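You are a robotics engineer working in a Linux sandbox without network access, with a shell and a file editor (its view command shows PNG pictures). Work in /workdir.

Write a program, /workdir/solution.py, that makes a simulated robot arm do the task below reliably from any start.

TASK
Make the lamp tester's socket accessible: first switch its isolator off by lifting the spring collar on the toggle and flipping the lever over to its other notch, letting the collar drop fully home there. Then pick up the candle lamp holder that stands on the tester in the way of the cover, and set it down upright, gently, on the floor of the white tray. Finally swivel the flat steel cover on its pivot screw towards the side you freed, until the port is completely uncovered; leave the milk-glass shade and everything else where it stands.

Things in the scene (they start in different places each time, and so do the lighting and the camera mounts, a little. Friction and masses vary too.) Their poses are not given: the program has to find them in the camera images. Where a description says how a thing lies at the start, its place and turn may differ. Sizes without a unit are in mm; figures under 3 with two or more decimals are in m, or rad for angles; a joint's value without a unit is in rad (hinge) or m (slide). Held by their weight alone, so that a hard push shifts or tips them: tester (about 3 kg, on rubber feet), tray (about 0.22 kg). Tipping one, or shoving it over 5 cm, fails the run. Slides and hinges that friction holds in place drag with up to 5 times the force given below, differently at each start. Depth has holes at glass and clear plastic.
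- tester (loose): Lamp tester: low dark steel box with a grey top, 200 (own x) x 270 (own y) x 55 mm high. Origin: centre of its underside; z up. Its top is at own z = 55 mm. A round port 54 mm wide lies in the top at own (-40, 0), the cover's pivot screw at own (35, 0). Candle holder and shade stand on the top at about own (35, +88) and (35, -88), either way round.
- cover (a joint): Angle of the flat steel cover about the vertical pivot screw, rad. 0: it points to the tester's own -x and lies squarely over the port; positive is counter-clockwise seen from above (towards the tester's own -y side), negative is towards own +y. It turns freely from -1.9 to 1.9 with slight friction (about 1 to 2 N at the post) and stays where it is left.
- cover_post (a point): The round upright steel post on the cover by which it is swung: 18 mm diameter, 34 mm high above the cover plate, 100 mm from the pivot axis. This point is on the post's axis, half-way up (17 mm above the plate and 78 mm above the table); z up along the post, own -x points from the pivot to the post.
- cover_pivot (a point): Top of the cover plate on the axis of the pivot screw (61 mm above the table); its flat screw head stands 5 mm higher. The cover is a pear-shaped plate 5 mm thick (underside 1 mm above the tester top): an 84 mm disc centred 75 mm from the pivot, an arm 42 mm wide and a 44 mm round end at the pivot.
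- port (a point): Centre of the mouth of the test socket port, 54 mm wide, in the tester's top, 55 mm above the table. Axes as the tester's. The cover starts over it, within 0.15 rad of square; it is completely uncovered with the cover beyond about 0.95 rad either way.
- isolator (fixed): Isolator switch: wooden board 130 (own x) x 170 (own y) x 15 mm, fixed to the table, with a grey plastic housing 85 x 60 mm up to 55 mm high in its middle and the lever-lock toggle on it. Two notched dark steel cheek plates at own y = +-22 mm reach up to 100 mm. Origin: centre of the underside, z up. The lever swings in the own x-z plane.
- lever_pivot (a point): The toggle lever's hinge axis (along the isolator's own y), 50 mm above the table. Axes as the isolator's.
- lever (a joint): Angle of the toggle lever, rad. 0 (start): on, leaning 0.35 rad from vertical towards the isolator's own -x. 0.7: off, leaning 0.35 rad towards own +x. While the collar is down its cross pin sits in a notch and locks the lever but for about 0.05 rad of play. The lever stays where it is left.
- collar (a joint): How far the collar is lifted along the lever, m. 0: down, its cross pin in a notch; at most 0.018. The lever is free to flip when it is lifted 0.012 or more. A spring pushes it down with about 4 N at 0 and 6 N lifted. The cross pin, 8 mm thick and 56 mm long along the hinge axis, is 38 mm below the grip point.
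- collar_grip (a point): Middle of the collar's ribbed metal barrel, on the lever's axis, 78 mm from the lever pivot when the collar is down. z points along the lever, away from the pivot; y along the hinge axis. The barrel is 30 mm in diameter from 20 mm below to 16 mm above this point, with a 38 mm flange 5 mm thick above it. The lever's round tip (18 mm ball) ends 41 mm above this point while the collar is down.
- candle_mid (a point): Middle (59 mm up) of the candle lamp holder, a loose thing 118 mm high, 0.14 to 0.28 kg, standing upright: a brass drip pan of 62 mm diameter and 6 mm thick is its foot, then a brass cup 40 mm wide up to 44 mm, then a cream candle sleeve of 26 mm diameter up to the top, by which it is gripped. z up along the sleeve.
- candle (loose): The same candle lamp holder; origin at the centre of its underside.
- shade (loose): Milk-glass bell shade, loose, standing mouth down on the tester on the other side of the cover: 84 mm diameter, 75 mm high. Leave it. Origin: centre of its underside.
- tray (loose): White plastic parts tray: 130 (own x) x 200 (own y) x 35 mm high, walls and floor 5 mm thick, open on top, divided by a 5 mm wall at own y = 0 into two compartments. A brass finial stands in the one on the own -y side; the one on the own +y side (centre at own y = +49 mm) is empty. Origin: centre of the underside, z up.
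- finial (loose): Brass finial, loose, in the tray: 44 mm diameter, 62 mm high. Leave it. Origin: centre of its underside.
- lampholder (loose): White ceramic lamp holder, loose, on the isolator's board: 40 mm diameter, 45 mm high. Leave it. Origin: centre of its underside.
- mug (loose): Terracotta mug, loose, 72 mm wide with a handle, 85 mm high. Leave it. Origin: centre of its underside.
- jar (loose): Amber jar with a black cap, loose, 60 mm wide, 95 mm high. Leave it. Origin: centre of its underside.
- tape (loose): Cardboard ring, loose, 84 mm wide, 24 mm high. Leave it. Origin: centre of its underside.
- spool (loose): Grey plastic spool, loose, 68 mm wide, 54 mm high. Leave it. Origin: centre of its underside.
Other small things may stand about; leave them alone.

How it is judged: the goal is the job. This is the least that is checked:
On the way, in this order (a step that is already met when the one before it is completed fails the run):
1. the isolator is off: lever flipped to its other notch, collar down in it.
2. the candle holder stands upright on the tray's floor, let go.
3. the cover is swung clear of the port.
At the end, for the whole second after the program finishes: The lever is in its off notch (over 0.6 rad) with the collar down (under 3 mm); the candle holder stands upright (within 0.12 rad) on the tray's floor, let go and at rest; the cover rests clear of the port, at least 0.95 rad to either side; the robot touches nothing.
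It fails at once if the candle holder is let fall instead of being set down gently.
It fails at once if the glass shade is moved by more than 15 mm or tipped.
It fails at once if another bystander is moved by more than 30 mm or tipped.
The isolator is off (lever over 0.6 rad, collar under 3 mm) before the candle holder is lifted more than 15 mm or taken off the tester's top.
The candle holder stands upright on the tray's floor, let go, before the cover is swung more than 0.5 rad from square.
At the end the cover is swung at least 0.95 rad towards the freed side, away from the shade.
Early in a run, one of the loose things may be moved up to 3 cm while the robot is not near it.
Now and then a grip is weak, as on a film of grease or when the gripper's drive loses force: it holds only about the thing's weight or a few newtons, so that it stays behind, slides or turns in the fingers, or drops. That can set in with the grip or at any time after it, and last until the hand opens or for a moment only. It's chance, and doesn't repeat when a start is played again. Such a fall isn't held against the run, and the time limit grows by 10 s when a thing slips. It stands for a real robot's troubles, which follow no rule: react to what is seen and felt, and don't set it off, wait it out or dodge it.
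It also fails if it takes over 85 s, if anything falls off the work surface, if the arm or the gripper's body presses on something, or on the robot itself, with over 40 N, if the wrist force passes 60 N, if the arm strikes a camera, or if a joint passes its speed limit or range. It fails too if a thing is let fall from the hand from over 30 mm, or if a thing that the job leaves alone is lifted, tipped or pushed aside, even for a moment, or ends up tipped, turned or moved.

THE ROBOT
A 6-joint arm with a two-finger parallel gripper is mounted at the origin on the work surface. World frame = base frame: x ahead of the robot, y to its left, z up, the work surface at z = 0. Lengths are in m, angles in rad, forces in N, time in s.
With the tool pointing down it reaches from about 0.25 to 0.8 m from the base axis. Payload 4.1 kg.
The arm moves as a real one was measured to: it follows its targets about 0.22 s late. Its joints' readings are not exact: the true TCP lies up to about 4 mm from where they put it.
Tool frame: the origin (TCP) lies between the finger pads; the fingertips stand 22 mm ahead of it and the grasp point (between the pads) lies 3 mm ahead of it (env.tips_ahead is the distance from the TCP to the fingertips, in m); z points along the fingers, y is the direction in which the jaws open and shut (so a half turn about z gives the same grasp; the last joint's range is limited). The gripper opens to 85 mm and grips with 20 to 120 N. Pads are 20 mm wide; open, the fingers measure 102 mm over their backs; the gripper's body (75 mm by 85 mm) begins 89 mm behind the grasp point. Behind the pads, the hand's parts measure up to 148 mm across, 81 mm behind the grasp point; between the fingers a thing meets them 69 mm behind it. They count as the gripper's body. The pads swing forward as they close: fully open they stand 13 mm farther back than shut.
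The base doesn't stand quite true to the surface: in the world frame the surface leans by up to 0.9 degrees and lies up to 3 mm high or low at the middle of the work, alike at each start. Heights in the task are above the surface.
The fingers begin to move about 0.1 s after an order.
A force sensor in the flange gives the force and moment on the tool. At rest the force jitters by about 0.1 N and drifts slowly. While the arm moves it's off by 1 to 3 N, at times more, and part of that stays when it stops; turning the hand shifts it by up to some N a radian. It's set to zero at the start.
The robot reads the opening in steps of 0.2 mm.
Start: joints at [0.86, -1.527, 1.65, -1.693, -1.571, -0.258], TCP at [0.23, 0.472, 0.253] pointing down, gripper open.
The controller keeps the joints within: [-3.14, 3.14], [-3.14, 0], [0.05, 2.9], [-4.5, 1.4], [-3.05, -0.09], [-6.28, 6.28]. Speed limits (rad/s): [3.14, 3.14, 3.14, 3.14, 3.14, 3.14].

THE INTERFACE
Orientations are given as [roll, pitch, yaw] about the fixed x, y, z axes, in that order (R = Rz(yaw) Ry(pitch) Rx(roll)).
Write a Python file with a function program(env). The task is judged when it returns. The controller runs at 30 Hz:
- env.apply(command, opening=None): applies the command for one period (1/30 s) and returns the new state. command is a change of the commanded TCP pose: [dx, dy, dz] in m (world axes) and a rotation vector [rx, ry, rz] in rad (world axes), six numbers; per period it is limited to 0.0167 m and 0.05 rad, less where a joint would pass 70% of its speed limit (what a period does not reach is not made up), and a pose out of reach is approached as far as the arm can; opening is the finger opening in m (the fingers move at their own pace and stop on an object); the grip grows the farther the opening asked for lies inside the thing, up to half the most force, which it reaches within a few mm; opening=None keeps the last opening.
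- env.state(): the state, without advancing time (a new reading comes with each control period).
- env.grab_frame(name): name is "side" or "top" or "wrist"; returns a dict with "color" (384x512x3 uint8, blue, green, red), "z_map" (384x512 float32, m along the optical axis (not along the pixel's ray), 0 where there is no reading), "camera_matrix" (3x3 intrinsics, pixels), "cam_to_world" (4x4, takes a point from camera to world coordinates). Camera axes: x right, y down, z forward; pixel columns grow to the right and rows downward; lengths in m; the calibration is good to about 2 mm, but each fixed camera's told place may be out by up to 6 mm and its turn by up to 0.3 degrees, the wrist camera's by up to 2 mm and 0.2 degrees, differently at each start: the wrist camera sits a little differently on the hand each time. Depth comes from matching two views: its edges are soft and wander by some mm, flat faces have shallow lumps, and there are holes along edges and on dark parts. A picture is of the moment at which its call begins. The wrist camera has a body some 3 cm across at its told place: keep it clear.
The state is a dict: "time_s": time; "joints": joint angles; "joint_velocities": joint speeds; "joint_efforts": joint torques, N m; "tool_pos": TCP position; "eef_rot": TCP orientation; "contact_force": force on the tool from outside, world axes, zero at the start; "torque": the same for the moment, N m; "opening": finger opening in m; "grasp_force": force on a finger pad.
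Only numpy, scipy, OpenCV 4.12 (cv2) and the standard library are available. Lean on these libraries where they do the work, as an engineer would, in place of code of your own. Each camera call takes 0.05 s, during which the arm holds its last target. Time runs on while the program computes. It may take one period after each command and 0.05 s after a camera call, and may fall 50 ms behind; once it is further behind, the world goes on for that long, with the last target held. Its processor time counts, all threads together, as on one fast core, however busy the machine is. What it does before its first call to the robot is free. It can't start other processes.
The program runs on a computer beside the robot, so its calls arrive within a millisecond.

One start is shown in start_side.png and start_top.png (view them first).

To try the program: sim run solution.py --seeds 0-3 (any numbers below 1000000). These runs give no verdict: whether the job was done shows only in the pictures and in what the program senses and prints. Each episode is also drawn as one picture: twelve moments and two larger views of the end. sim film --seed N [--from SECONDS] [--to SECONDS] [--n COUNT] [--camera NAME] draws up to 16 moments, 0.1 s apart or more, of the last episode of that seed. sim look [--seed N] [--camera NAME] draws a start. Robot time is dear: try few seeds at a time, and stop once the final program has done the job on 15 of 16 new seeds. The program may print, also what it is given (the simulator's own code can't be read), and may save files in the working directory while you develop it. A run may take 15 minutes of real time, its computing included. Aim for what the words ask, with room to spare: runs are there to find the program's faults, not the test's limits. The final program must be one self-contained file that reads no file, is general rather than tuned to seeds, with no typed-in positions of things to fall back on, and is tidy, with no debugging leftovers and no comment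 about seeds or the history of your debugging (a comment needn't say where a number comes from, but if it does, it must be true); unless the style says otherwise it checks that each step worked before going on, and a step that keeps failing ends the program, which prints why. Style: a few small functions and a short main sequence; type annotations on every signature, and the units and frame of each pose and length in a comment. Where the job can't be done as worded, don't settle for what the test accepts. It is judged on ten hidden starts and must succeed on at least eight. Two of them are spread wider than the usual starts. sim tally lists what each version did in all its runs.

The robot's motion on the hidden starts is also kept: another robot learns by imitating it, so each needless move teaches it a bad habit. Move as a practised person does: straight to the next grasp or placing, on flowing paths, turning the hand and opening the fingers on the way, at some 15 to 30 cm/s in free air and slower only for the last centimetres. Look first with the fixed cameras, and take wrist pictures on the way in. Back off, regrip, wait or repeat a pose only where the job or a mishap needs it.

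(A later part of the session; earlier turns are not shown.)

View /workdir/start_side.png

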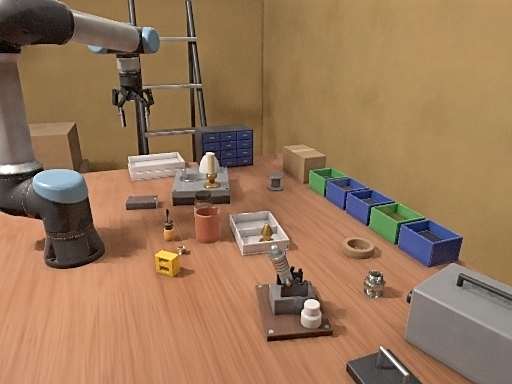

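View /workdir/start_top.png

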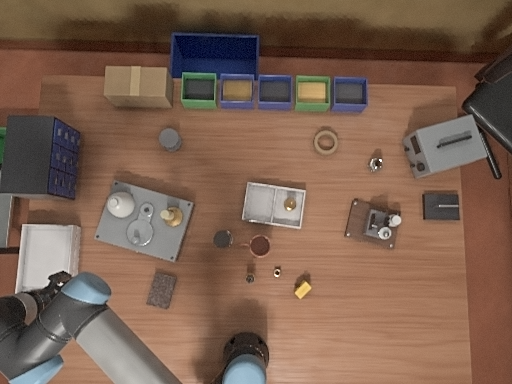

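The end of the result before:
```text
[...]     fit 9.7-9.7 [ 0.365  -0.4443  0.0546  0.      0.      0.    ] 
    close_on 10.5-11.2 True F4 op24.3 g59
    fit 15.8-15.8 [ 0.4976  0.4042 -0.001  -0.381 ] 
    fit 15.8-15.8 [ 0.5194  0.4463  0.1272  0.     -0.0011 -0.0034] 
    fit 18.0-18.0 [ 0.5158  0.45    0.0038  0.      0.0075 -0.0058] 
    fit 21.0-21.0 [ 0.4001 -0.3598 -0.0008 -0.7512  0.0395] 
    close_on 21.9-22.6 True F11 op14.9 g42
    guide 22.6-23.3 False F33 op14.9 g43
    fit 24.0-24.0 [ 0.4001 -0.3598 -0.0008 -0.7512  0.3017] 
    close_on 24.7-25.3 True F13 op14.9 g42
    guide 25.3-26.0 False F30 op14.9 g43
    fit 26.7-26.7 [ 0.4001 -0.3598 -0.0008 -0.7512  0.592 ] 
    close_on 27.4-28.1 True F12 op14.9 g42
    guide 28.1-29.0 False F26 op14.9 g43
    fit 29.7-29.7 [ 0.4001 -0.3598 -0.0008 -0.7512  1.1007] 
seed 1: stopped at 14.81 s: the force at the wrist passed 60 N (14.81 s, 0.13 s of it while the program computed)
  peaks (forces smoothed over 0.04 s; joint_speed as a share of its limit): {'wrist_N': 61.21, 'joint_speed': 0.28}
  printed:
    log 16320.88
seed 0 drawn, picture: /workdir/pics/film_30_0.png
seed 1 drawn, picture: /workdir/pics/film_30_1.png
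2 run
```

```bash
cd /workdir; cat > lg.py <<'E'
import pickle,sys,numpy as np
from scipy.spatial.transform import Rotation as Rot
np.set_printoptions(precision=1,suppress=True,linewidth=200,floatmode='fixed')
d=pickle.load(open(f'data/r_{sys.argv[1]}.pkl','rb'));t0,t1=map(float,sys.argv[2:4]);k=int(sys.argv[4]) if len(sys.argv)>4 else 2
for s,c,op,tg,pos,z in d['log'][::k]:
    if t0<=s['time_s']<=t1:
        R=Rot.from_euler('xyz',s['eef_rot']).as_matrix()
        print(f"{s['time_s']:.2f}",pos*1e3,'lagT',(tg-pos)@R*1e3,'Ftool',(s['contact_force']-d['axes']@z)@R,'M',s['torque']@R,f"op {s['opening']*1e3:.1f} g {s['grasp_force']:.1f}")
E
python3 lg.py 16320.97 3.5 7.5; echo; python3 lg.py 16320.97 21.8 23.5; echo;  python3 lg.py 16320.88 13 15; echo; python3 lg.py 16320.97 15.8 17.5
```

View /workdir/pics/film_30_0.png

```text
3.54 [494.6  -4.6 203.4] lagT [-0.3 -0.0 37.2] Ftool [0.1 0.5 1.3] M [-0.2  0.2  0.1] op 60.0 g 0.0
3.61 [494.5  -4.7 192.0] lagT [-0.3 -0.1 35.0] Ftool [-0.7 -0.4  1.7] M [-0.2  0.2  0.1] op 60.0 g 0.0
3.67 [494.4  -4.7 180.8] lagT [-0.2 -0.1 30.9] Ftool [-1.4  0.5  0.2] M [-0.2  0.2  0.1] op 60.0 g 0.0
3.74 [494.3  -4.7 170.5] lagT [-0.2 -0.1 25.6] Ftool [-0.8  0.7  0.5] M [-0.2  0.2  0.1] op 60.0 g 0.0
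3.81 [494.1  -4.7 161.7] lagT [-0.1 -0.1 19.4] Ftool [-0.2  0.5  0.9] M [-0.2  0.2  0.1] op 60.0 g 0.0
3.88 [494.0  -4.7 154.6] lagT [-0.1 -0.1 12.4] Ftool [-0.0 -0.1  0.2] M [-0.2  0.2  0.1] op 60.0 g 0.0
3.94 [493.8  -4.7 149.6] lagT [-0.0 -0.0  7.4] Ftool [-0.9 -0.4  1.0] M [-0.2  0.2  0.1] op 60.0 g 0.0
4.01 [493.8  -4.7 146.5] lagT [ 0.0 -0.0  4.2] Ftool [-0.5 -0.5  0.1] M [-0.2  0.2  0.1] op 60.0 g 0.0
4.08 [493.8  -4.7 144.7] lagT [-0.0 -0.0  2.4] Ftool [-0.1  0.1 -0.7] M [-0.2  0.2  0.1] op 60.0 g 0.0
4.14 [493.7  -4.7 143.6] lagT [ 0.0 -0.0  1.3] Ftool [-0.3  0.6  0.1] M [-0.2  0.2  0.1] op 56.4 g 0.0
4.21 [493.7  -4.7 143.0] lagT [0.0 0.0 0.7] Ftool [ 0.2  0.1 -0.1] M [-0.2  0.2  0.1] op 46.5 g 0.0
4.28 [493.7  -4.7 142.7] lagT [ 0.0 -0.0  0.4] Ftool [ -3.1   9.4 -11.9] M [-2.9 -0.8  0.1] op 36.7 g 12.0
4.34 [493.9  -5.4 143.1] lagT [-0.2 -0.7  0.8] Ftool [ -6.9   3.8 -13.6] M [-1.4 -1.8  0.1] op 33.7 g 60.5
4.41 [493.9  -5.3 143.2] lagT [-0.1 -0.6  0.9] Ftool [ -6.6   3.5 -14.4] M [-1.4 -1.8  0.1] op 33.7 g 60.6
4.47 [493.9  -5.3 143.2] lagT [-0.2 -0.6  0.9] Ftool [ -6.9   3.3 -14.5] M [-1.3 -1.8  0.1] op 33.7 g 60.6
4.54 [493.9  -5.3 143.2] lagT [-0.4 -0.6  0.3] Ftool [ -6.9   3.5 -14.3] M [-1.3 -1.8  0.1] op 33.7 g 60.6
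4.61 [493.9  -5.4 143.2] lagT [-1.0 -0.6 -1.2] Ftool [-4.3  3.7 -9.2] M [-1.4 -1.0  0.1] op 33.7 g 60.1
4.67 [493.7  -5.3 143.4] lagT [-1.7 -0.6 -3.2] Ftool [3.0 4.8 4.2] M [-1.7  1.1  0.1] op 33.7 g 60.1
4.74 [493.4  -5.3 143.8] lagT [-2.4 -0.5 -5.4] Ftool [4.2 5.1 3.9] M [-1.7  1.5  0.1] op 33.7 g 60.1
4.81 [492.9  -5.3 145.1] lagT [-2.9 -0.5 -6.7] Ftool [4.2 5.2 4.5] M [-1.7  1.5  0.1] op 33.7 g 60.1
4.88 [492.2  -5.3 147.0] lagT [-3.1 -0.4 -7.2] Ftool [4.6 5.0 4.8] M [-1.6  1.6  0.1] op 33.7 g 60.1
4.94 [491.4  -5.3 149.1] lagT [-3.0 -0.4 -6.8] Ftool [5.3 4.1 4.5] M [-1.5  1.6  0.1] op 33.7 g 60.1
5.01 [490.6  -5.3 151.3] lagT [-2.3 -0.4 -5.6] Ftool [5.2 4.4 5.3] M [-1.5  1.6  0.1] op 33.7 g 60.1
5.08 [489.9  -5.3 153.3] lagT [-0.2 -0.4 -4.3] Ftool [4.3 4.4 6.1] M [-1.4  1.4  0.1] op 33.7 g 60.2
5.14 [489.5  -5.3 154.7] lagT [ 2.9 -0.3 -3.8] Ftool [0.3 4.3 7.8] M [-1.5  0.5  0.1] op 33.7 g 60.3
5.21 [489.6  -5.3 155.7] lagT [ 6.6 -0.3 -4.0] Ftool [-2.5  4.6  8.7] M [-1.5 -0.4  0.1] op 33.7 g 60.4
5.28 [490.7  -5.3 156.6] lagT [10.3 -0.3 -4.5] Ftool [-3.1  4.7  8.4] M [-1.5 -0.6  0.1] op 33.7 g 60.4
5.34 [493.0  -5.3 157.6] lagT [13.4 -0.3 -4.8] Ftool [-3.8  4.2  8.3] M [-1.5 -0.8  0.1] op 33.7 g 60.4
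5.41 [496.4  -5.2 158.7] lagT [16.3 -0.3 -4.7] Ftool [-5.2  3.6  9.0] M [-1.5 -1.1  0.1] op 33.7 g 60.4
5.47 [500.6  -5.2 159.9] lagT [18.7 -0.3 -4.3] Ftool [-6.0  4.6  8.1] M [-1.6 -1.5  0.1] op 33.7 g 60.4
5.54 [505.6  -5.2 160.9] lagT [20.5 -0.3 -3.6] Ftool [-6.7  4.8  7.6] M [-1.7 -1.9  0.1] op 33.7 g 60.4
5.61 [511.3  -5.2 161.8] lagT [21.8 -0.4 -2.7] Ftool [-6.9  4.4  7.2] M [-1.7 -2.0  0.1] op 33.7 g 60.4
5.67 [517.5  -5.2 162.4] lagT [22.3 -0.4 -1.5] Ftool [-6.6  5.3  6.5] M [-1.7 -2.1  0.0] op 33.7 g 60.4
5.74 [524.0  -5.1 162.7] lagT [22.2 -0.5 -0.3] Ftool [-7.1  6.1  5.8] M [-1.8 -2.2  0.0] op 33.7 g 60.4
5.81 [530.5  -5.1 162.7] lagT [21.5 -0.5  0.8] Ftool [-7.3  5.8  6.0] M [-1.9 -2.2  0.0] op 33.7 g 60.4
5.88 [536.9  -5.1 162.3] lagT [20.1 -0.6  1.6] Ftool [-7.7  7.0  5.2] M [-2.0 -2.3  0.0] op 33.7 g 60.5
5.94 [543.0  -5.1 161.6] lagT [18.1 -0.6  2.2] Ftool [-7.5  6.7  5.2] M [-2.1 -2.4  0.0] op 33.7 g 60.5
6.01 [548.5  -5.1 160.7] lagT [15.5 -0.6  2.3] Ftool [-8.3  6.3  4.6] M [-2.1 -2.4  0.0] op 33.7 g 60.5
6.08 [553.4  -5.1 159.6] lagT [12.4 -0.6  1.9] Ftool [-8.4  6.5  4.5] M [-2.2 -2.4  0.0] op 33.7 g 60.5
6.14 [557.3  -5.1 158.7] lagT [ 8.5 -0.6  2.0] Ftool [-8.8  7.0  4.4] M [-2.2 -2.4  0.0] op 33.7 g 60.5
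6.21 [560.3  -5.1 157.7] lagT [ 4.8 -0.7  3.4] Ftool [-8.7  7.5  4.0] M [-2.2 -2.4  0.0] op 33.7 g 60.5
6.28 [562.1  -5.1 156.7] lagT [ 2.0 -0.7  5.4] Ftool [-8.9  7.2  3.7] M [-2.2 -2.5  0.0] op 33.7 g 60.6
6.34 [562.8  -5.1 155.1] lagT [ 0.0 -0.6  7.0] Ftool [-8.5  7.0  3.2] M [-2.1 -2.5  0.0] op 33.7 g 60.6
6.41 [562.8  -5.2 153.0] lagT [-1.0 -0.7  7.8] Ftool [-8.4  6.9  2.9] M [-2.1 -2.5  0.0] op 33.7 g 60.6
6.47 [562.3  -5.2 150.5] lagT [-1.2 -0.6  7.2] Ftool [-8.9  6.5  2.1] M [-2.1 -2.5  0.0] op 33.7 g 60.7
6.54 [561.7  -5.3 148.0] lagT [-0.8 -0.6  5.2] Ftool [-9.0  7.1  2.1] M [-2.0 -2.6  0.0] op 33.7 g 60.7
6.61 [561.0  -5.3 145.8] lagT [-0.1 -0.6  3.0] Ftool [-8.6  6.4  2.1] M [-2.0 -2.6  0.0] op 33.7 g 60.7
6.67 [560.6  -5.3 144.4] lagT [ 0.3 -0.6  1.6] Ftool [-6.9  6.1 -5.3] M [-1.9 -2.1  0.0] op 33.7 g 61.3
6.74 [560.6  -5.4 143.9] lagT [ 0.2 -0.7  1.1] Ftool [-8.5  5.2 -9.3] M [-1.7 -2.6  0.1] op 33.7 g 61.7
6.81 [560.6  -5.4 143.7] lagT [ 0.2 -0.7  0.9] Ftool [ -8.5   5.3 -11.5] M [-1.6 -2.7  0.1] op 33.7 g 61.9
6.88 [560.6  -5.4 143.7] lagT [ 0.2 -0.7  0.9] Ftool [ -8.9   5.1 -12.9] M [-1.5 -2.7  0.1] op 33.7 g 62.0
6.94 [560.7  -5.4 143.7] lagT [ 0.2 -0.7  0.9] Ftool [ -8.9   4.7 -13.5] M [-1.5 -2.7  0.1] op 33.7 g 62.1
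7.01 [560.7  -5.4 143.6] lagT [ 0.2 -0.7  0.8] Ftool [ -8.8   4.9 -14.1] M [-1.5 -2.7  0.1] op 33.7 g 62.1
7.08 [560.7  -5.4 143.6] lagT [ 0.2 -0.7  0.8] Ftool [ -8.8   4.7 -14.2] M [-1.5 -2.7  0.1] op 33.7 g 62.1
7.14 [560.7  -5.4 143.6] lagT [ 0.2 -0.7  0.8] Ftool [ -8.8   4.8 -14.4] M [-1.5 -2.7  0.1] op 33.7 g 62.1
7.21 [560.7  -5.4 143.6] lagT [ 0.2 -0.7  0.8] Ftool [ -9.1   4.8 -14.4] M [-1.5 -2.7  0.1] op 33.7 g 62.1
7.28 [560.7  -5.4 143.6] lagT [ 0.2 -0.7  0.8] Ftool [ -8.8   4.6 -14.2] M [-1.5 -2.7  0.1] op 33.7 g 62.1
7.34 [560.5  -5.4 143.4] lagT [ 0.3 -0.7  0.6] Ftool [0.2 0.1 0.3] M [-0.1  0.2  0.1] op 42.1 g 0.0
7.41 [560.8  -4.8 142.9] lagT [ 0.0 -0.1 -0.7] Ftool [-0.4  0.2 -0.1] M [-0.2  0.2  0.1] op 52.1 g 0.0
7.47 [560.8  -4.7 142.9] lagT [-0.0 -0.0 -5.2] Ftool [0.0 0.0 0.6] M [-0.2  0.2  0.1] op 59.8 g 0.0

21.86 [ 350.8 -317.8  117.9] lagT [-0.0  0.7 25.3] Ftool [ 0.6 -1.3 -0.9] M [-0.2  0.4  0.1] op 44.9 g 0.0
21.93 [ 350.5 -318.0  109.2] lagT [-0.0  0.4 19.1] Ftool [-0.5 -2.0 -1.2] M [-0.1  0.4  0.1] op 44.9 g 0.0
21.99 [ 350.3 -318.1  102.3] lagT [-0.0  0.3 12.1] Ftool [-0.2 -1.0 -0.4] M [-0.1  0.4  0.1] op 44.9 g 0.0
22.06 [ 350.1 -318.2   97.3] lagT [0.0 0.2 7.2] Ftool [-0.3 -1.2 -0.3] M [-0.1  0.4  0.1] op 44.9 g 0.0
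22.12 [ 350.0 -318.2   94.3] lagT [0.0 0.1 4.2] Ftool [-0.1 -0.9 -0.3] M [-0.1  0.4  0.1] op 44.9 g 0.0
22.19 [ 350.0 -318.3   92.5] lagT [0.0 0.1 2.4] Ftool [ 0.1 -0.2  0.3] M [-0.1  0.4  0.1] op 44.9 g 0.0
22.26 [ 349.9 -318.3   91.5] lagT [0.0 0.0 1.3] Ftool [-0.0 -0.0 -0.1] M [-0.1  0.4  0.1] op 41.5 g 0.0
22.32 [ 349.9 -318.3   90.9] lagT [0.0 0.0 0.7] Ftool [-0.0 -0.2 -0.1] M [-0.1  0.4  0.1] op 31.5 g 0.0
22.39 [ 349.9 -318.3   90.5] lagT [0.0 0.0 0.4] Ftool [ 0.1  0.1 -0.0] M [-0.1  0.4  0.1] op 21.7 g 0.0
22.46 [ 349.8 -318.5   90.4] lagT [-0.0 -0.2  0.3] Ftool [-5.3  0.5 -9.8] M [-0.4 -1.1  0.2] op 15.0 g 40.8
22.52 [ 349.8 -318.5   90.6] lagT [-0.0 -0.2  0.4] Ftool [-4.6  0.9 -8.9] M [-0.4 -1.0  0.2] op 14.9 g 42.3
22.59 [ 349.8 -318.5   90.6] lagT [-0.0 -0.2  0.4] Ftool [-4.8  0.7 -9.7] M [-0.4 -1.0  0.1] op 14.9 g 42.3
22.66 [ 349.8 -318.5   90.6] lagT [-0.1 -0.1  0.4] Ftool [-5.0  0.8 -9.7] M [-0.4 -1.1  0.2] op 14.9 g 42.3
22.73 [ 349.8 -318.5   90.6] lagT [-0.1  1.2  0.4] Ftool [-4.9 -0.0 -9.8] M [-0.1 -1.1  0.2] op 14.9 g 42.3
22.79 [ 349.7 -318.6   90.6] lagT [-0.0  3.5  0.5] Ftool [ -5.1  -4.6 -10.7] M [ 1.1 -1.1  0.2] op 14.9 g 42.4
22.86 [ 349.4 -318.9   90.5] lagT [0.0 6.5 0.5] Ftool [ -5.6  -5.3 -11.1] M [ 1.0 -1.3  0.3] op 14.9 g 42.4
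22.93 [ 348.5 -320.0   90.5] lagT [0.2 9.4 0.5] Ftool [ -8.0  -5.0 -13.3] M [ 1.0 -1.8  0.3] op 14.9 g 42.5
22.99 [ 347.0 -321.8   90.5] lagT [ 0.5 12.3  0.5] Ftool [-11.0  -4.9 -13.7] M [ 1.1 -2.5  0.3] op 14.9 g 42.7
23.06 [ 345.0 -324.3   90.5] lagT [ 0.7 14.9  0.5] Ftool [-13.2  -4.7 -17.3] M [ 1.1 -3.4  0.3] op 14.9 g 42.9
23.12 [ 342.5 -327.6   90.5] lagT [ 1.0 17.3  0.5] Ftool [-17.0  -6.5 -19.8] M [ 1.2 -4.4  0.3] op 14.9 g 43.1
23.19 [ 339.8 -331.7   90.5] lagT [ 1.3 19.4  0.5] Ftool [-21.4  -6.5 -20.7] M [ 1.3 -5.5  0.2] op 14.9 g 43.3
23.26 [ 336.9 -336.4   90.5] lagT [0.4 0.7 0.1] Ftool [-21.4  -4.9 -21.7] M [ 0.9 -5.7  0.3] op 14.9 g 43.3
23.32 [ 335.3 -339.0   90.5] lagT [ 0.5 -2.7  0.1] Ftool [-17.6  -3.4 -16.3] M [-0.0 -4.7  0.6] op 14.9 g 42.9
23.39 [ 335.2 -339.1   90.6] lagT [ 0.7 -2.7  0.1] Ftool [-2.5  0.3  0.9] M [-0.8 -0.2  0.1] op 18.4 g 0.7
23.46 [ 336.1 -338.5   90.5] lagT [ 0.1 -1.8  0.0] Ftool [-0.2 -2.6 -0.2] M [-0.2  0.4  0.1] op 28.3 g 0.0

13.03 [648.0  48.1 166.9] lagT [-26.2 -38.8 -10.9] Ftool [-0.1  0.8  0.2] M [-0.1  0.1  0.0] op 23.4 g 65.2
13.10 [642.2  60.2 171.4] lagT [-28.0 -41.4  -6.3] Ftool [-0.4 -0.3  1.1] M [-0.0  0.0  0.0] op 23.4 g 65.2
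13.17 [635.8  73.6 174.3] lagT [-29.1 -42.9  -3.4] Ftool [ 0.1 -0.7  0.1] M [-0.0  0.0  0.0] op 23.4 g 65.2
13.23 [629.0  87.7 176.0] lagT [-29.7 -43.7  -1.7] Ftool [2.2 0.2 1.4] M [-0.0  0.0  0.0] op 23.4 g 65.2
13.30 [622.0 102.2 176.9] lagT [-30.0 -44.1  -0.8] Ftool [ 1.0 -0.9  1.3] M [-0.0  0.0  0.0] op 23.4 g 65.2
13.37 [614.9 117.0 177.4] lagT [-30.2 -44.4  -0.3] Ftool [ 0.3 -0.4  1.1] M [-0.0  0.0  0.1] op 23.4 g 65.2
13.43 [607.7 131.8 177.7] lagT [-30.3 -44.5   0.0] Ftool [-0.6  0.8  2.1] M [-0.0  0.0  0.0] op 23.4 g 65.2
13.50 [600.5 146.7 177.9] lagT [-30.3 -44.6   0.2] Ftool [-0.8  0.5  1.8] M [-0.0  0.0  0.0] op 23.4 g 65.2
13.57 [593.3 161.7 177.9] lagT [-30.4 -44.6   0.3] Ftool [0.2 1.1 0.7] M [-0.0  0.0  0.0] op 23.4 g 65.2
13.63 [586.0 176.6 178.0] lagT [-30.4 -44.7   0.3] Ftool [0.7 1.0 2.2] M [-0.0  0.0  0.0] op 23.4 g 65.2
13.70 [578.7 191.6 178.0] lagT [-30.4 -44.7   0.3] Ftool [0.0 1.1 3.4] M [-0.0 -0.0  0.0] op 23.4 g 65.2
13.77 [571.5 206.5 178.0] lagT [-30.4 -44.7   0.5] Ftool [1.3 0.7 1.7] M [-0.0  0.0  0.0] op 23.4 g 65.2
13.83 [564.2 221.5 178.0] lagT [-29.5 -43.3   2.0] Ftool [1.5 0.8 2.9] M [ 0.0 -0.0  0.1] op 23.4 g 65.2
13.90 [557.0 236.3 177.8] lagT [-27.3 -40.0   5.7] Ftool [0.8 0.4 1.3] M [ 0.0 -0.0  0.0] op 23.4 g 65.2
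13.97 [550.2 250.3 176.8] lagT [-23.9 -35.0   9.9] Ftool [-0.6 -0.7  1.4] M [ 0.1 -0.0  0.0] op 23.4 g 65.2
14.08 [543.9 263.0 174.6] lagT [-18.5 -27.1  11.6] Ftool [ 0.5 -0.6  1.7] M [ 0.2 -0.1  0.0] op 23.4 g 65.3
14.15 [535.5 279.5 168.8] lagT [ -9.6 -12.4  15.4] Ftool [ 0.8 -0.4  0.7] M [ 0.1 -0.1  0.0] op 23.4 g 65.3
14.22 [532.6 285.1 165.1] lagT [-7.5 -7.9 21.6] Ftool [-0.2  0.4  0.4] M [ 0.1 -0.0  0.0] op 23.4 g 65.3
14.28 [530.4 288.6 159.6] lagT [-6.2 -5.3 25.9] Ftool [-0.6  0.1  0.3] M [ 0.0 -0.0  0.1] op 23.4 g 65.3
14.35 [528.5 291.0 152.3] lagT [-5.1 -3.6 28.5] Ftool [-0.2  0.3  0.6] M [ 0.0 -0.0  0.1] op 23.4 g 65.3
14.42 [526.9 292.7 144.0] lagT [-4.3 -2.6 30.1] Ftool [-0.6  0.1  1.9] M [ 0.0 -0.0  0.1] op 23.4 g 65.3
14.48 [525.6 293.9 134.9] lagT [-3.3 -1.8 31.0] Ftool [-1.0 -0.9  2.1] M [ 0.0 -0.0  0.0] op 23.4 g 65.3
14.55 [524.4 294.8 125.5] lagT [-2.2 -1.1 30.8] Ftool [-0.7 -0.5  1.6] M [ 0.0 -0.0  0.0] op 23.4 g 65.3
14.62 [523.6 295.4 115.8] lagT [-1.3 -0.6 28.3] Ftool [-0.1 -0.7  1.6] M [0.0 0.0 0.0] op 23.4 g 65.3
14.68 [522.9 295.8 106.6] lagT [-0.7 -0.3 24.0] Ftool [0.0 0.2 1.7] M [0.0 0.0 0.0] op 23.4 g 65.3
14.75 [522.5 296.0  98.4] lagT [-0.3 -0.2 18.4] Ftool [0.5 0.3 2.4] M [-0.0  0.0  0.0] op 23.4 g 65.3

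15.84 [520.1 444.8 211.0] lagT [-2.4 -3.4 40.7] Ftool [-0.3 -1.7  1.9] M [-0.1  0.4  0.1] op 24.3 g 59.0
15.96 [520.4 447.4 188.9] lagT [-1.2 -0.9 26.7] Ftool [-0.1 -1.0  2.9] M [-0.1  0.4  0.1] op 24.3 g 59.0
16.02 [520.3 448.0 179.5] lagT [-1.5 -0.0 27.4] Ftool [ 0.9 -0.1  1.1] M [-0.1  0.4  0.1] op 24.3 g 59.0
16.09 [520.2 448.5 171.3] lagT [-1.7  0.6 29.1] Ftool [ 0.3 -1.3  0.9] M [-0.1  0.4  0.1] op 24.3 g 59.0
16.16 [519.7 448.8 162.5] lagT [-1.8  0.9 30.3] Ftool [ 0.1 -0.4  1.3] M [-0.1  0.4  0.1] op 24.3 g 59.0
16.23 [519.1 449.1 153.4] lagT [-1.7  1.0 31.2] Ftool [ 0.6 -0.6  1.7] M [-0.1  0.4  0.1] op 24.3 g 59.0
16.29 [518.5 449.2 143.9] lagT [-1.5  1.0 31.6] Ftool [ 1.1 -0.1  1.3] M [-0.1  0.4  0.1] op 24.3 g 59.0
16.36 [517.8 449.4 134.2] lagT [-1.2  0.8 31.9] Ftool [ 1.2 -0.2  1.7] M [-0.1  0.4  0.1] op 24.3 g 59.0
16.43 [517.3 449.5 124.3] lagT [-0.8  0.6 31.0] Ftool [0.1 1.2 1.3] M [-0.1  0.4  0.1] op 24.3 g 59.0
16.49 [516.8 449.6 114.6] lagT [-0.4  0.3 28.0] Ftool [-0.1 -0.6  1.7] M [-0.1  0.4  0.1] op 24.3 g 59.0
16.56 [516.5 449.7 105.3] lagT [-0.2  0.1 23.3] Ftool [-0.2  0.3  2.2] M [-0.1  0.4  0.1] op 24.3 g 59.0
16.62 [516.2 449.6  97.2] lagT [-0.1  0.0 17.2] Ftool [-0.2 -0.6  2.5] M [-0.1  0.4  0.1] op 24.3 g 59.0
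16.69 [516.0 449.6  90.8] lagT [-0.0 -0.1 10.7] Ftool [-1.2 -0.2  2.2] M [-0.1  0.4  0.1] op 24.3 g 59.0
16.76 [515.9 449.6  86.3] lagT [ 0.0 -0.1  6.2] Ftool [-0.6 -0.6  1.9] M [-0.1  0.4  0.1] op 24.3 g 59.0
16.82 [515.9 449.6  83.6] lagT [-0.0 -0.1  3.5] Ftool [ 0.1 -0.8  1.5] M [-0.1  0.4  0.1] op 24.3 g 59.0
16.89 [515.8 449.6  81.9] lagT [ 0.0 -0.1  1.9] Ftool [ 0.6 -0.6  1.6] M [-0.1  0.4  0.1] op 24.3 g 59.0
16.96 [515.8 449.6  81.0] lagT [-0.0 -0.1  1.0] Ftool [ 0.5  1.3 -4.4] M [-0.6  0.4  0.1] op 24.3 g 59.6
17.02 [516.0 449.7  81.0] lagT [-0.1  0.1  0.9] Ftool [ 0.5  1.7 -6.5] M [-0.7  0.4  0.1] op 24.3 g 59.7
17.09 [516.1 449.7  80.9] lagT [-0.1  0.2  0.9] Ftool [ 0.6  1.8 -7.7] M [-0.8  0.4  0.1] op 24.3 g 59.8
17.16 [516.1 449.7  80.9] lagT [-0.1  0.2  0.9] Ftool [ 0.4  1.9 -8.1] M [-0.8  0.4  0.1] op 24.3 g 59.9
17.23 [516.1 449.7  80.9] lagT [-0.1  0.2  0.9] Ftool [ 0.7  2.0 -8.3] M [-0.8  0.4  0.1] op 24.3 g 59.9
17.29 [516.2 449.7  80.9] lagT [-0.1  0.3  0.9] Ftool [ 0.8  2.3 -8.5] M [-0.9  0.4  0.1] op 24.3 g 59.9
17.36 [516.1 449.7  80.9] lagT [-0.1  0.3  0.9] Ftool [ 0.5  2.3 -8.6] M [-0.9  0.4  0.1] op 24.3 g 60.0
17.43 [516.1 449.7  80.7] lagT [-0.1  0.2  0.6] Ftool [ 0.0 -0.2  0.4] M [-0.1  0.4  0.1] op 32.8 g 0.0
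17.49 [515.9 449.6  80.2] lagT [-0.0  0.0 -0.8] Ftool [ 0.3 -0.2  0.1] M [-0.1  0.4  0.1] op 42.8 g 0.0
```

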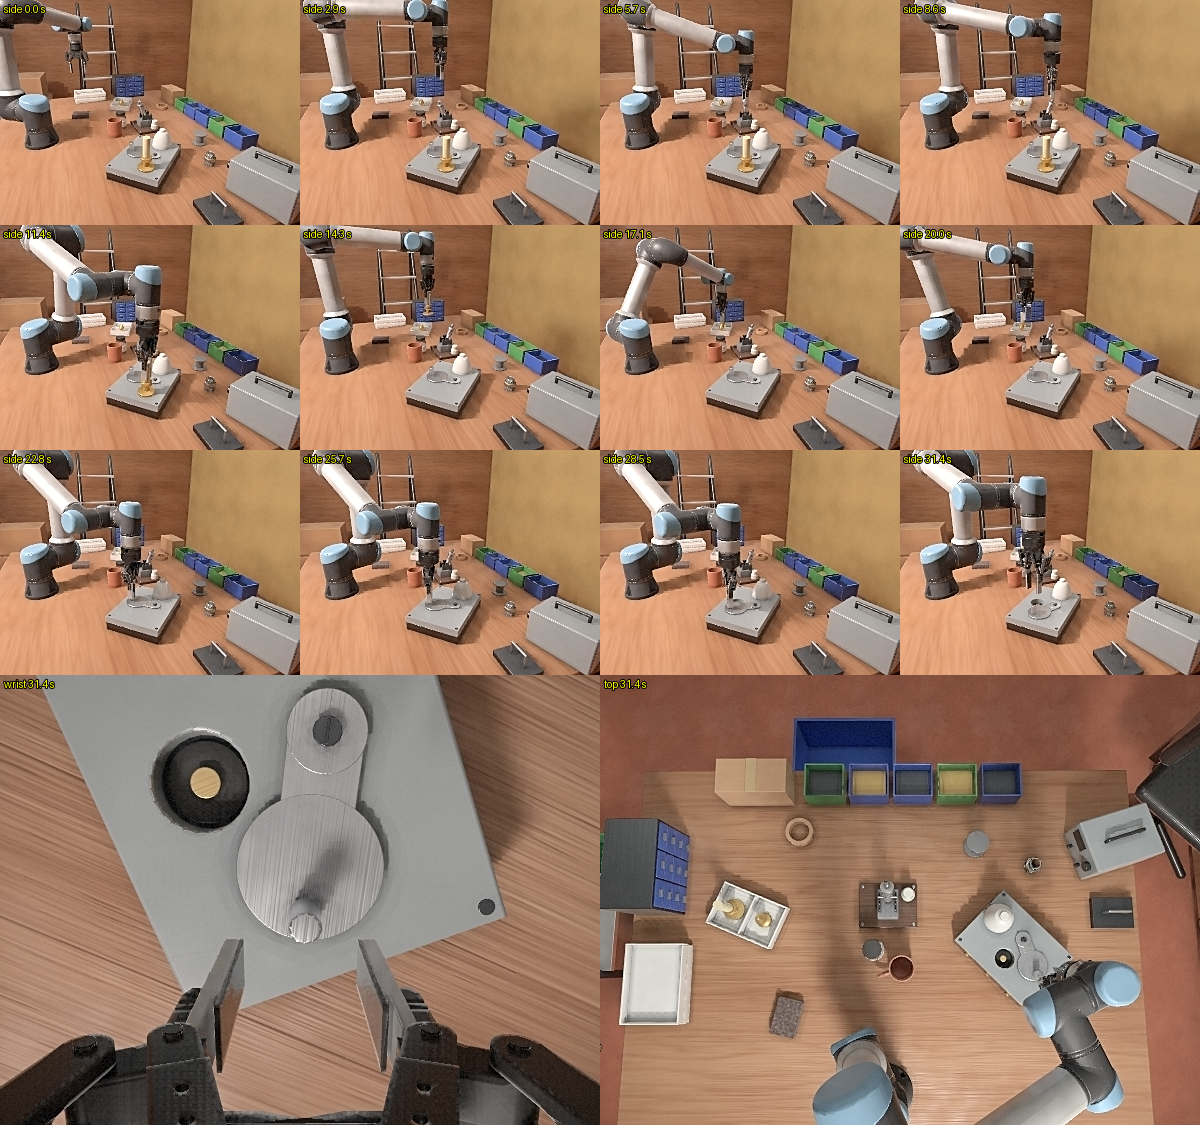

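```bash
cd /workdir; python3 lg.py 16320.88 10.8 13.1 2; cat > fr.py <<'E'
import pickle,sys,numpy as np,cv2
np.set_printoptions(precision=4,suppress=True,linewidth=200)
d=pickle.load(open(f'data/r_{sys.argv[1]}.pkl','rb'))
ims=[]
for n,s,f in d['fr']:
    im=f['color'].copy();cv2.putText(im,f"{s['time_s']:.1f}",(5,20),0,.7,(0,255,255),2);ims.append(im)
ims=ims[int(sys.argv[2]) if len(sys.argv)>2 else 0:][:16]
while len(ims)%4: ims.append(ims[0]*0)
cv2.imwrite('o.png',np.vstack([np.hstack(ims[i:i+4]) for i in range(0,len(ims),4)]))
for e in d['ev']:
    if e[0]=='fit':print(e[:4])
E
python3 fr.py 16320.88
```

View /workdir/o.png

```text
10.85 [626.5 -50.7 249.1] lagT [ 10.4 -51.6  -0.4] Ftool [-1.5 -1.2 -1.3] M [0.0 0.0 0.1] op 60.0 g 0.0
10.92 [632.3 -34.8 249.9] lagT [  9.2 -45.4   5.2] Ftool [ 0.6 -0.7 -1.3] M [0.1 0.0 0.1] op 60.0 g 0.0
11.03 [637.4 -20.4 249.3] lagT [  7.6 -37.6  10.4] Ftool [-0.3  1.1 -0.6] M [0.1 0.0 0.0] op 60.0 g 0.0
11.10 [644.3  -0.6 244.8] lagT [  5.8 -19.8  15.9] Ftool [-0.2  0.9 -0.5] M [ 0.1 -0.0  0.0] op 60.0 g 0.0
11.17 [647.0   6.5 241.2] lagT [  6.6 -15.3  23.3] Ftool [ 0.2  1.2 -0.3] M [0.0 0.0 0.1] op 60.0 g 0.0
11.23 [649.6  11.7 235.2] lagT [  6.9 -12.4  26.5] Ftool [-0.0  0.5 -0.5] M [0.0 0.0 0.1] op 60.0 g 0.0
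11.30 [652.2  15.7 227.6] lagT [ 5.0 -8.4 24.6] Ftool [-0.4  0.1  0.2] M [0.0 0.0 0.0] op 60.0 g 0.0
11.37 [654.3  18.7 219.9] lagT [ 3.5 -5.3 28.7] Ftool [ 1.0  0.3 -0.9] M [0.0 0.0 0.0] op 60.0 g 0.0
11.43 [656.0  20.6 211.8] lagT [ 2.4 -3.4 32.6] Ftool [-0.3  1.8  0.7] M [0.0 0.0 0.1] op 60.0 g 0.0
11.50 [657.1  21.9 202.4] lagT [ 1.7 -2.2 35.3] Ftool [0.1 1.3 0.4] M [-0.0  0.0  0.0] op 60.0 g 0.0
11.57 [657.8  22.7 192.0] lagT [ 1.2 -1.5 36.0] Ftool [0.0 1.4 0.6] M [-0.0  0.0  0.0] op 60.0 g 0.0
11.63 [658.3  23.2 181.0] lagT [ 0.9 -1.1 34.1] Ftool [-0.7  1.5  0.3] M [-0.0  0.0  0.0] op 60.0 g 0.0
11.70 [658.6  23.5 170.2] lagT [ 0.6 -0.8 30.1] Ftool [-0.3  1.2  1.7] M [-0.0  0.0  0.0] op 60.0 g 0.0
11.77 [658.8  23.8 160.2] lagT [ 0.5 -0.6 24.8] Ftool [0.6 0.9 0.0] M [-0.0  0.0  0.0] op 60.0 g 0.0
11.83 [658.9  24.0 151.6] lagT [ 0.4 -0.4 18.5] Ftool [ 0.3  1.2 -0.4] M [-0.0  0.0  0.0] op 60.0 g 0.0
11.90 [659.0  24.2 144.7] lagT [ 0.2 -0.3 11.6] Ftool [ 0.1  0.5 -0.2] M [-0.0  0.0  0.0] op 60.0 g 0.0
11.97 [658.9  24.3 139.9] lagT [ 0.2 -0.2  6.8] Ftool [1.1 1.7 0.5] M [-0.0  0.0  0.0] op 60.0 g 0.0
12.03 [659.0  24.3 137.0] lagT [ 0.1 -0.1  3.9] Ftool [1.0 1.2 0.3] M [-0.0  0.0  0.0] op 60.0 g 0.0
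12.10 [659.0  24.4 135.3] lagT [ 0.1 -0.0  2.2] Ftool [ 0.1 -0.5  0.6] M [-0.0  0.0  0.0] op 60.0 g 0.0
12.17 [659.0  24.4 134.3] lagT [ 0.0 -0.0  1.2] Ftool [-0.4 -0.2  0.1] M [-0.0  0.0  0.0] op 51.6 g 0.0
12.23 [659.0  24.4 133.8] lagT [ 0.0 -0.0  0.7] Ftool [-0.5 -0.3 -0.4] M [0.0 0.0 0.0] op 41.5 g 0.0
12.30 [659.0  24.4 133.5] lagT [ 0.0 -0.0  0.4] Ftool [-0.1 -0.3 -0.5] M [-0.0  0.0  0.0] op 31.5 g 0.0
12.37 [659.1  24.3 133.3] lagT [-0.0 -0.1  0.2] Ftool [-0.2 -0.2 -2.1] M [ 0.0 -0.0  0.1] op 24.3 g 59.5
12.43 [659.2  24.4 133.6] lagT [-0.2  0.0  0.5] Ftool [-0.4 -0.0 -3.9] M [ 0.0 -0.1  0.1] op 24.3 g 59.5
12.50 [659.2  24.4 133.5] lagT [-0.2  0.0  0.4] Ftool [-0.4 -0.4 -4.0] M [ 0.0 -0.1  0.1] op 24.3 g 59.6
12.57 [659.2  24.5 133.6] lagT [-0.3 -0.1 -2.2] Ftool [ 0.5 -0.1 -1.7] M [0.0 0.2 0.0] op 24.3 g 60.1
12.63 [659.1  24.5 133.7] lagT [-0.5 -0.5 -8.3] Ftool [-0.3  0.2  1.5] M [-0.0 -0.0  0.0] op 25.6 g 14.2
12.70 [658.8  24.6 134.9] lagT [ -1.8  -2.6 -16.5] Ftool [-0.3  0.6  0.4] M [-0.1  0.0  0.0] op 25.8 g 6.7
12.77 [658.6  25.0 138.5] lagT [ -5.6  -8.1 -24.0] Ftool [-0.4  1.8  1.0] M [-0.2  0.0  0.0] op 25.8 g 6.0
12.83 [657.9  26.6 144.5] lagT [-12.0 -17.7 -27.2] Ftool [1.0 1.1 2.5] M [-0.1  0.1  0.0] op 23.4 g 65.5
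12.90 [656.0  30.7 152.2] lagT [-18.3 -27.2 -24.0] Ftool [2.6 0.6 1.7] M [-0.2  0.1  0.0] op 23.4 g 65.1
12.97 [652.7  37.9 160.2] lagT [-23.1 -34.3 -17.4] Ftool [0.8 0.7 0.4] M [-0.1  0.1  0.0] op 23.4 g 65.2
13.03 [648.0  48.1 166.9] lagT [-26.2 -38.8 -10.9] Ftool [-0.1  0.8  0.2] M [-0.1  0.1  0.0] op 23.4 g 65.2
13.10 [642.2  60.2 171.4] lagT [-28.0 -41.4  -6.3] Ftool [-0.4 -0.3  1.1] M [-0.0  0.0  0.0] op 23.4 g 65.2
('fit', 4.1167, 4.1167, array([ 0.4537, -0.425 ,  0.0026, -0.1272, -0.0105, -0.0004]))
('fit', 9.0333, 9.0333, array([ 0.4537, -0.425 ,  0.0026, -0.1272,  0.6891, -0.0008]))
('fit', 10.95, 10.95, array([0.659 , 0.0244, 0.0561, 0.    , 0.    , 0.    ]))
('fit', 14.0, 14.0, array([ 0.524 ,  0.2473, -0.001 ,  0.0436]))
('fit', 14.0, 14.0, array([ 0.5459,  0.2645,  0.0837,  0.    ,  0.0056, -0.009 ]))
```

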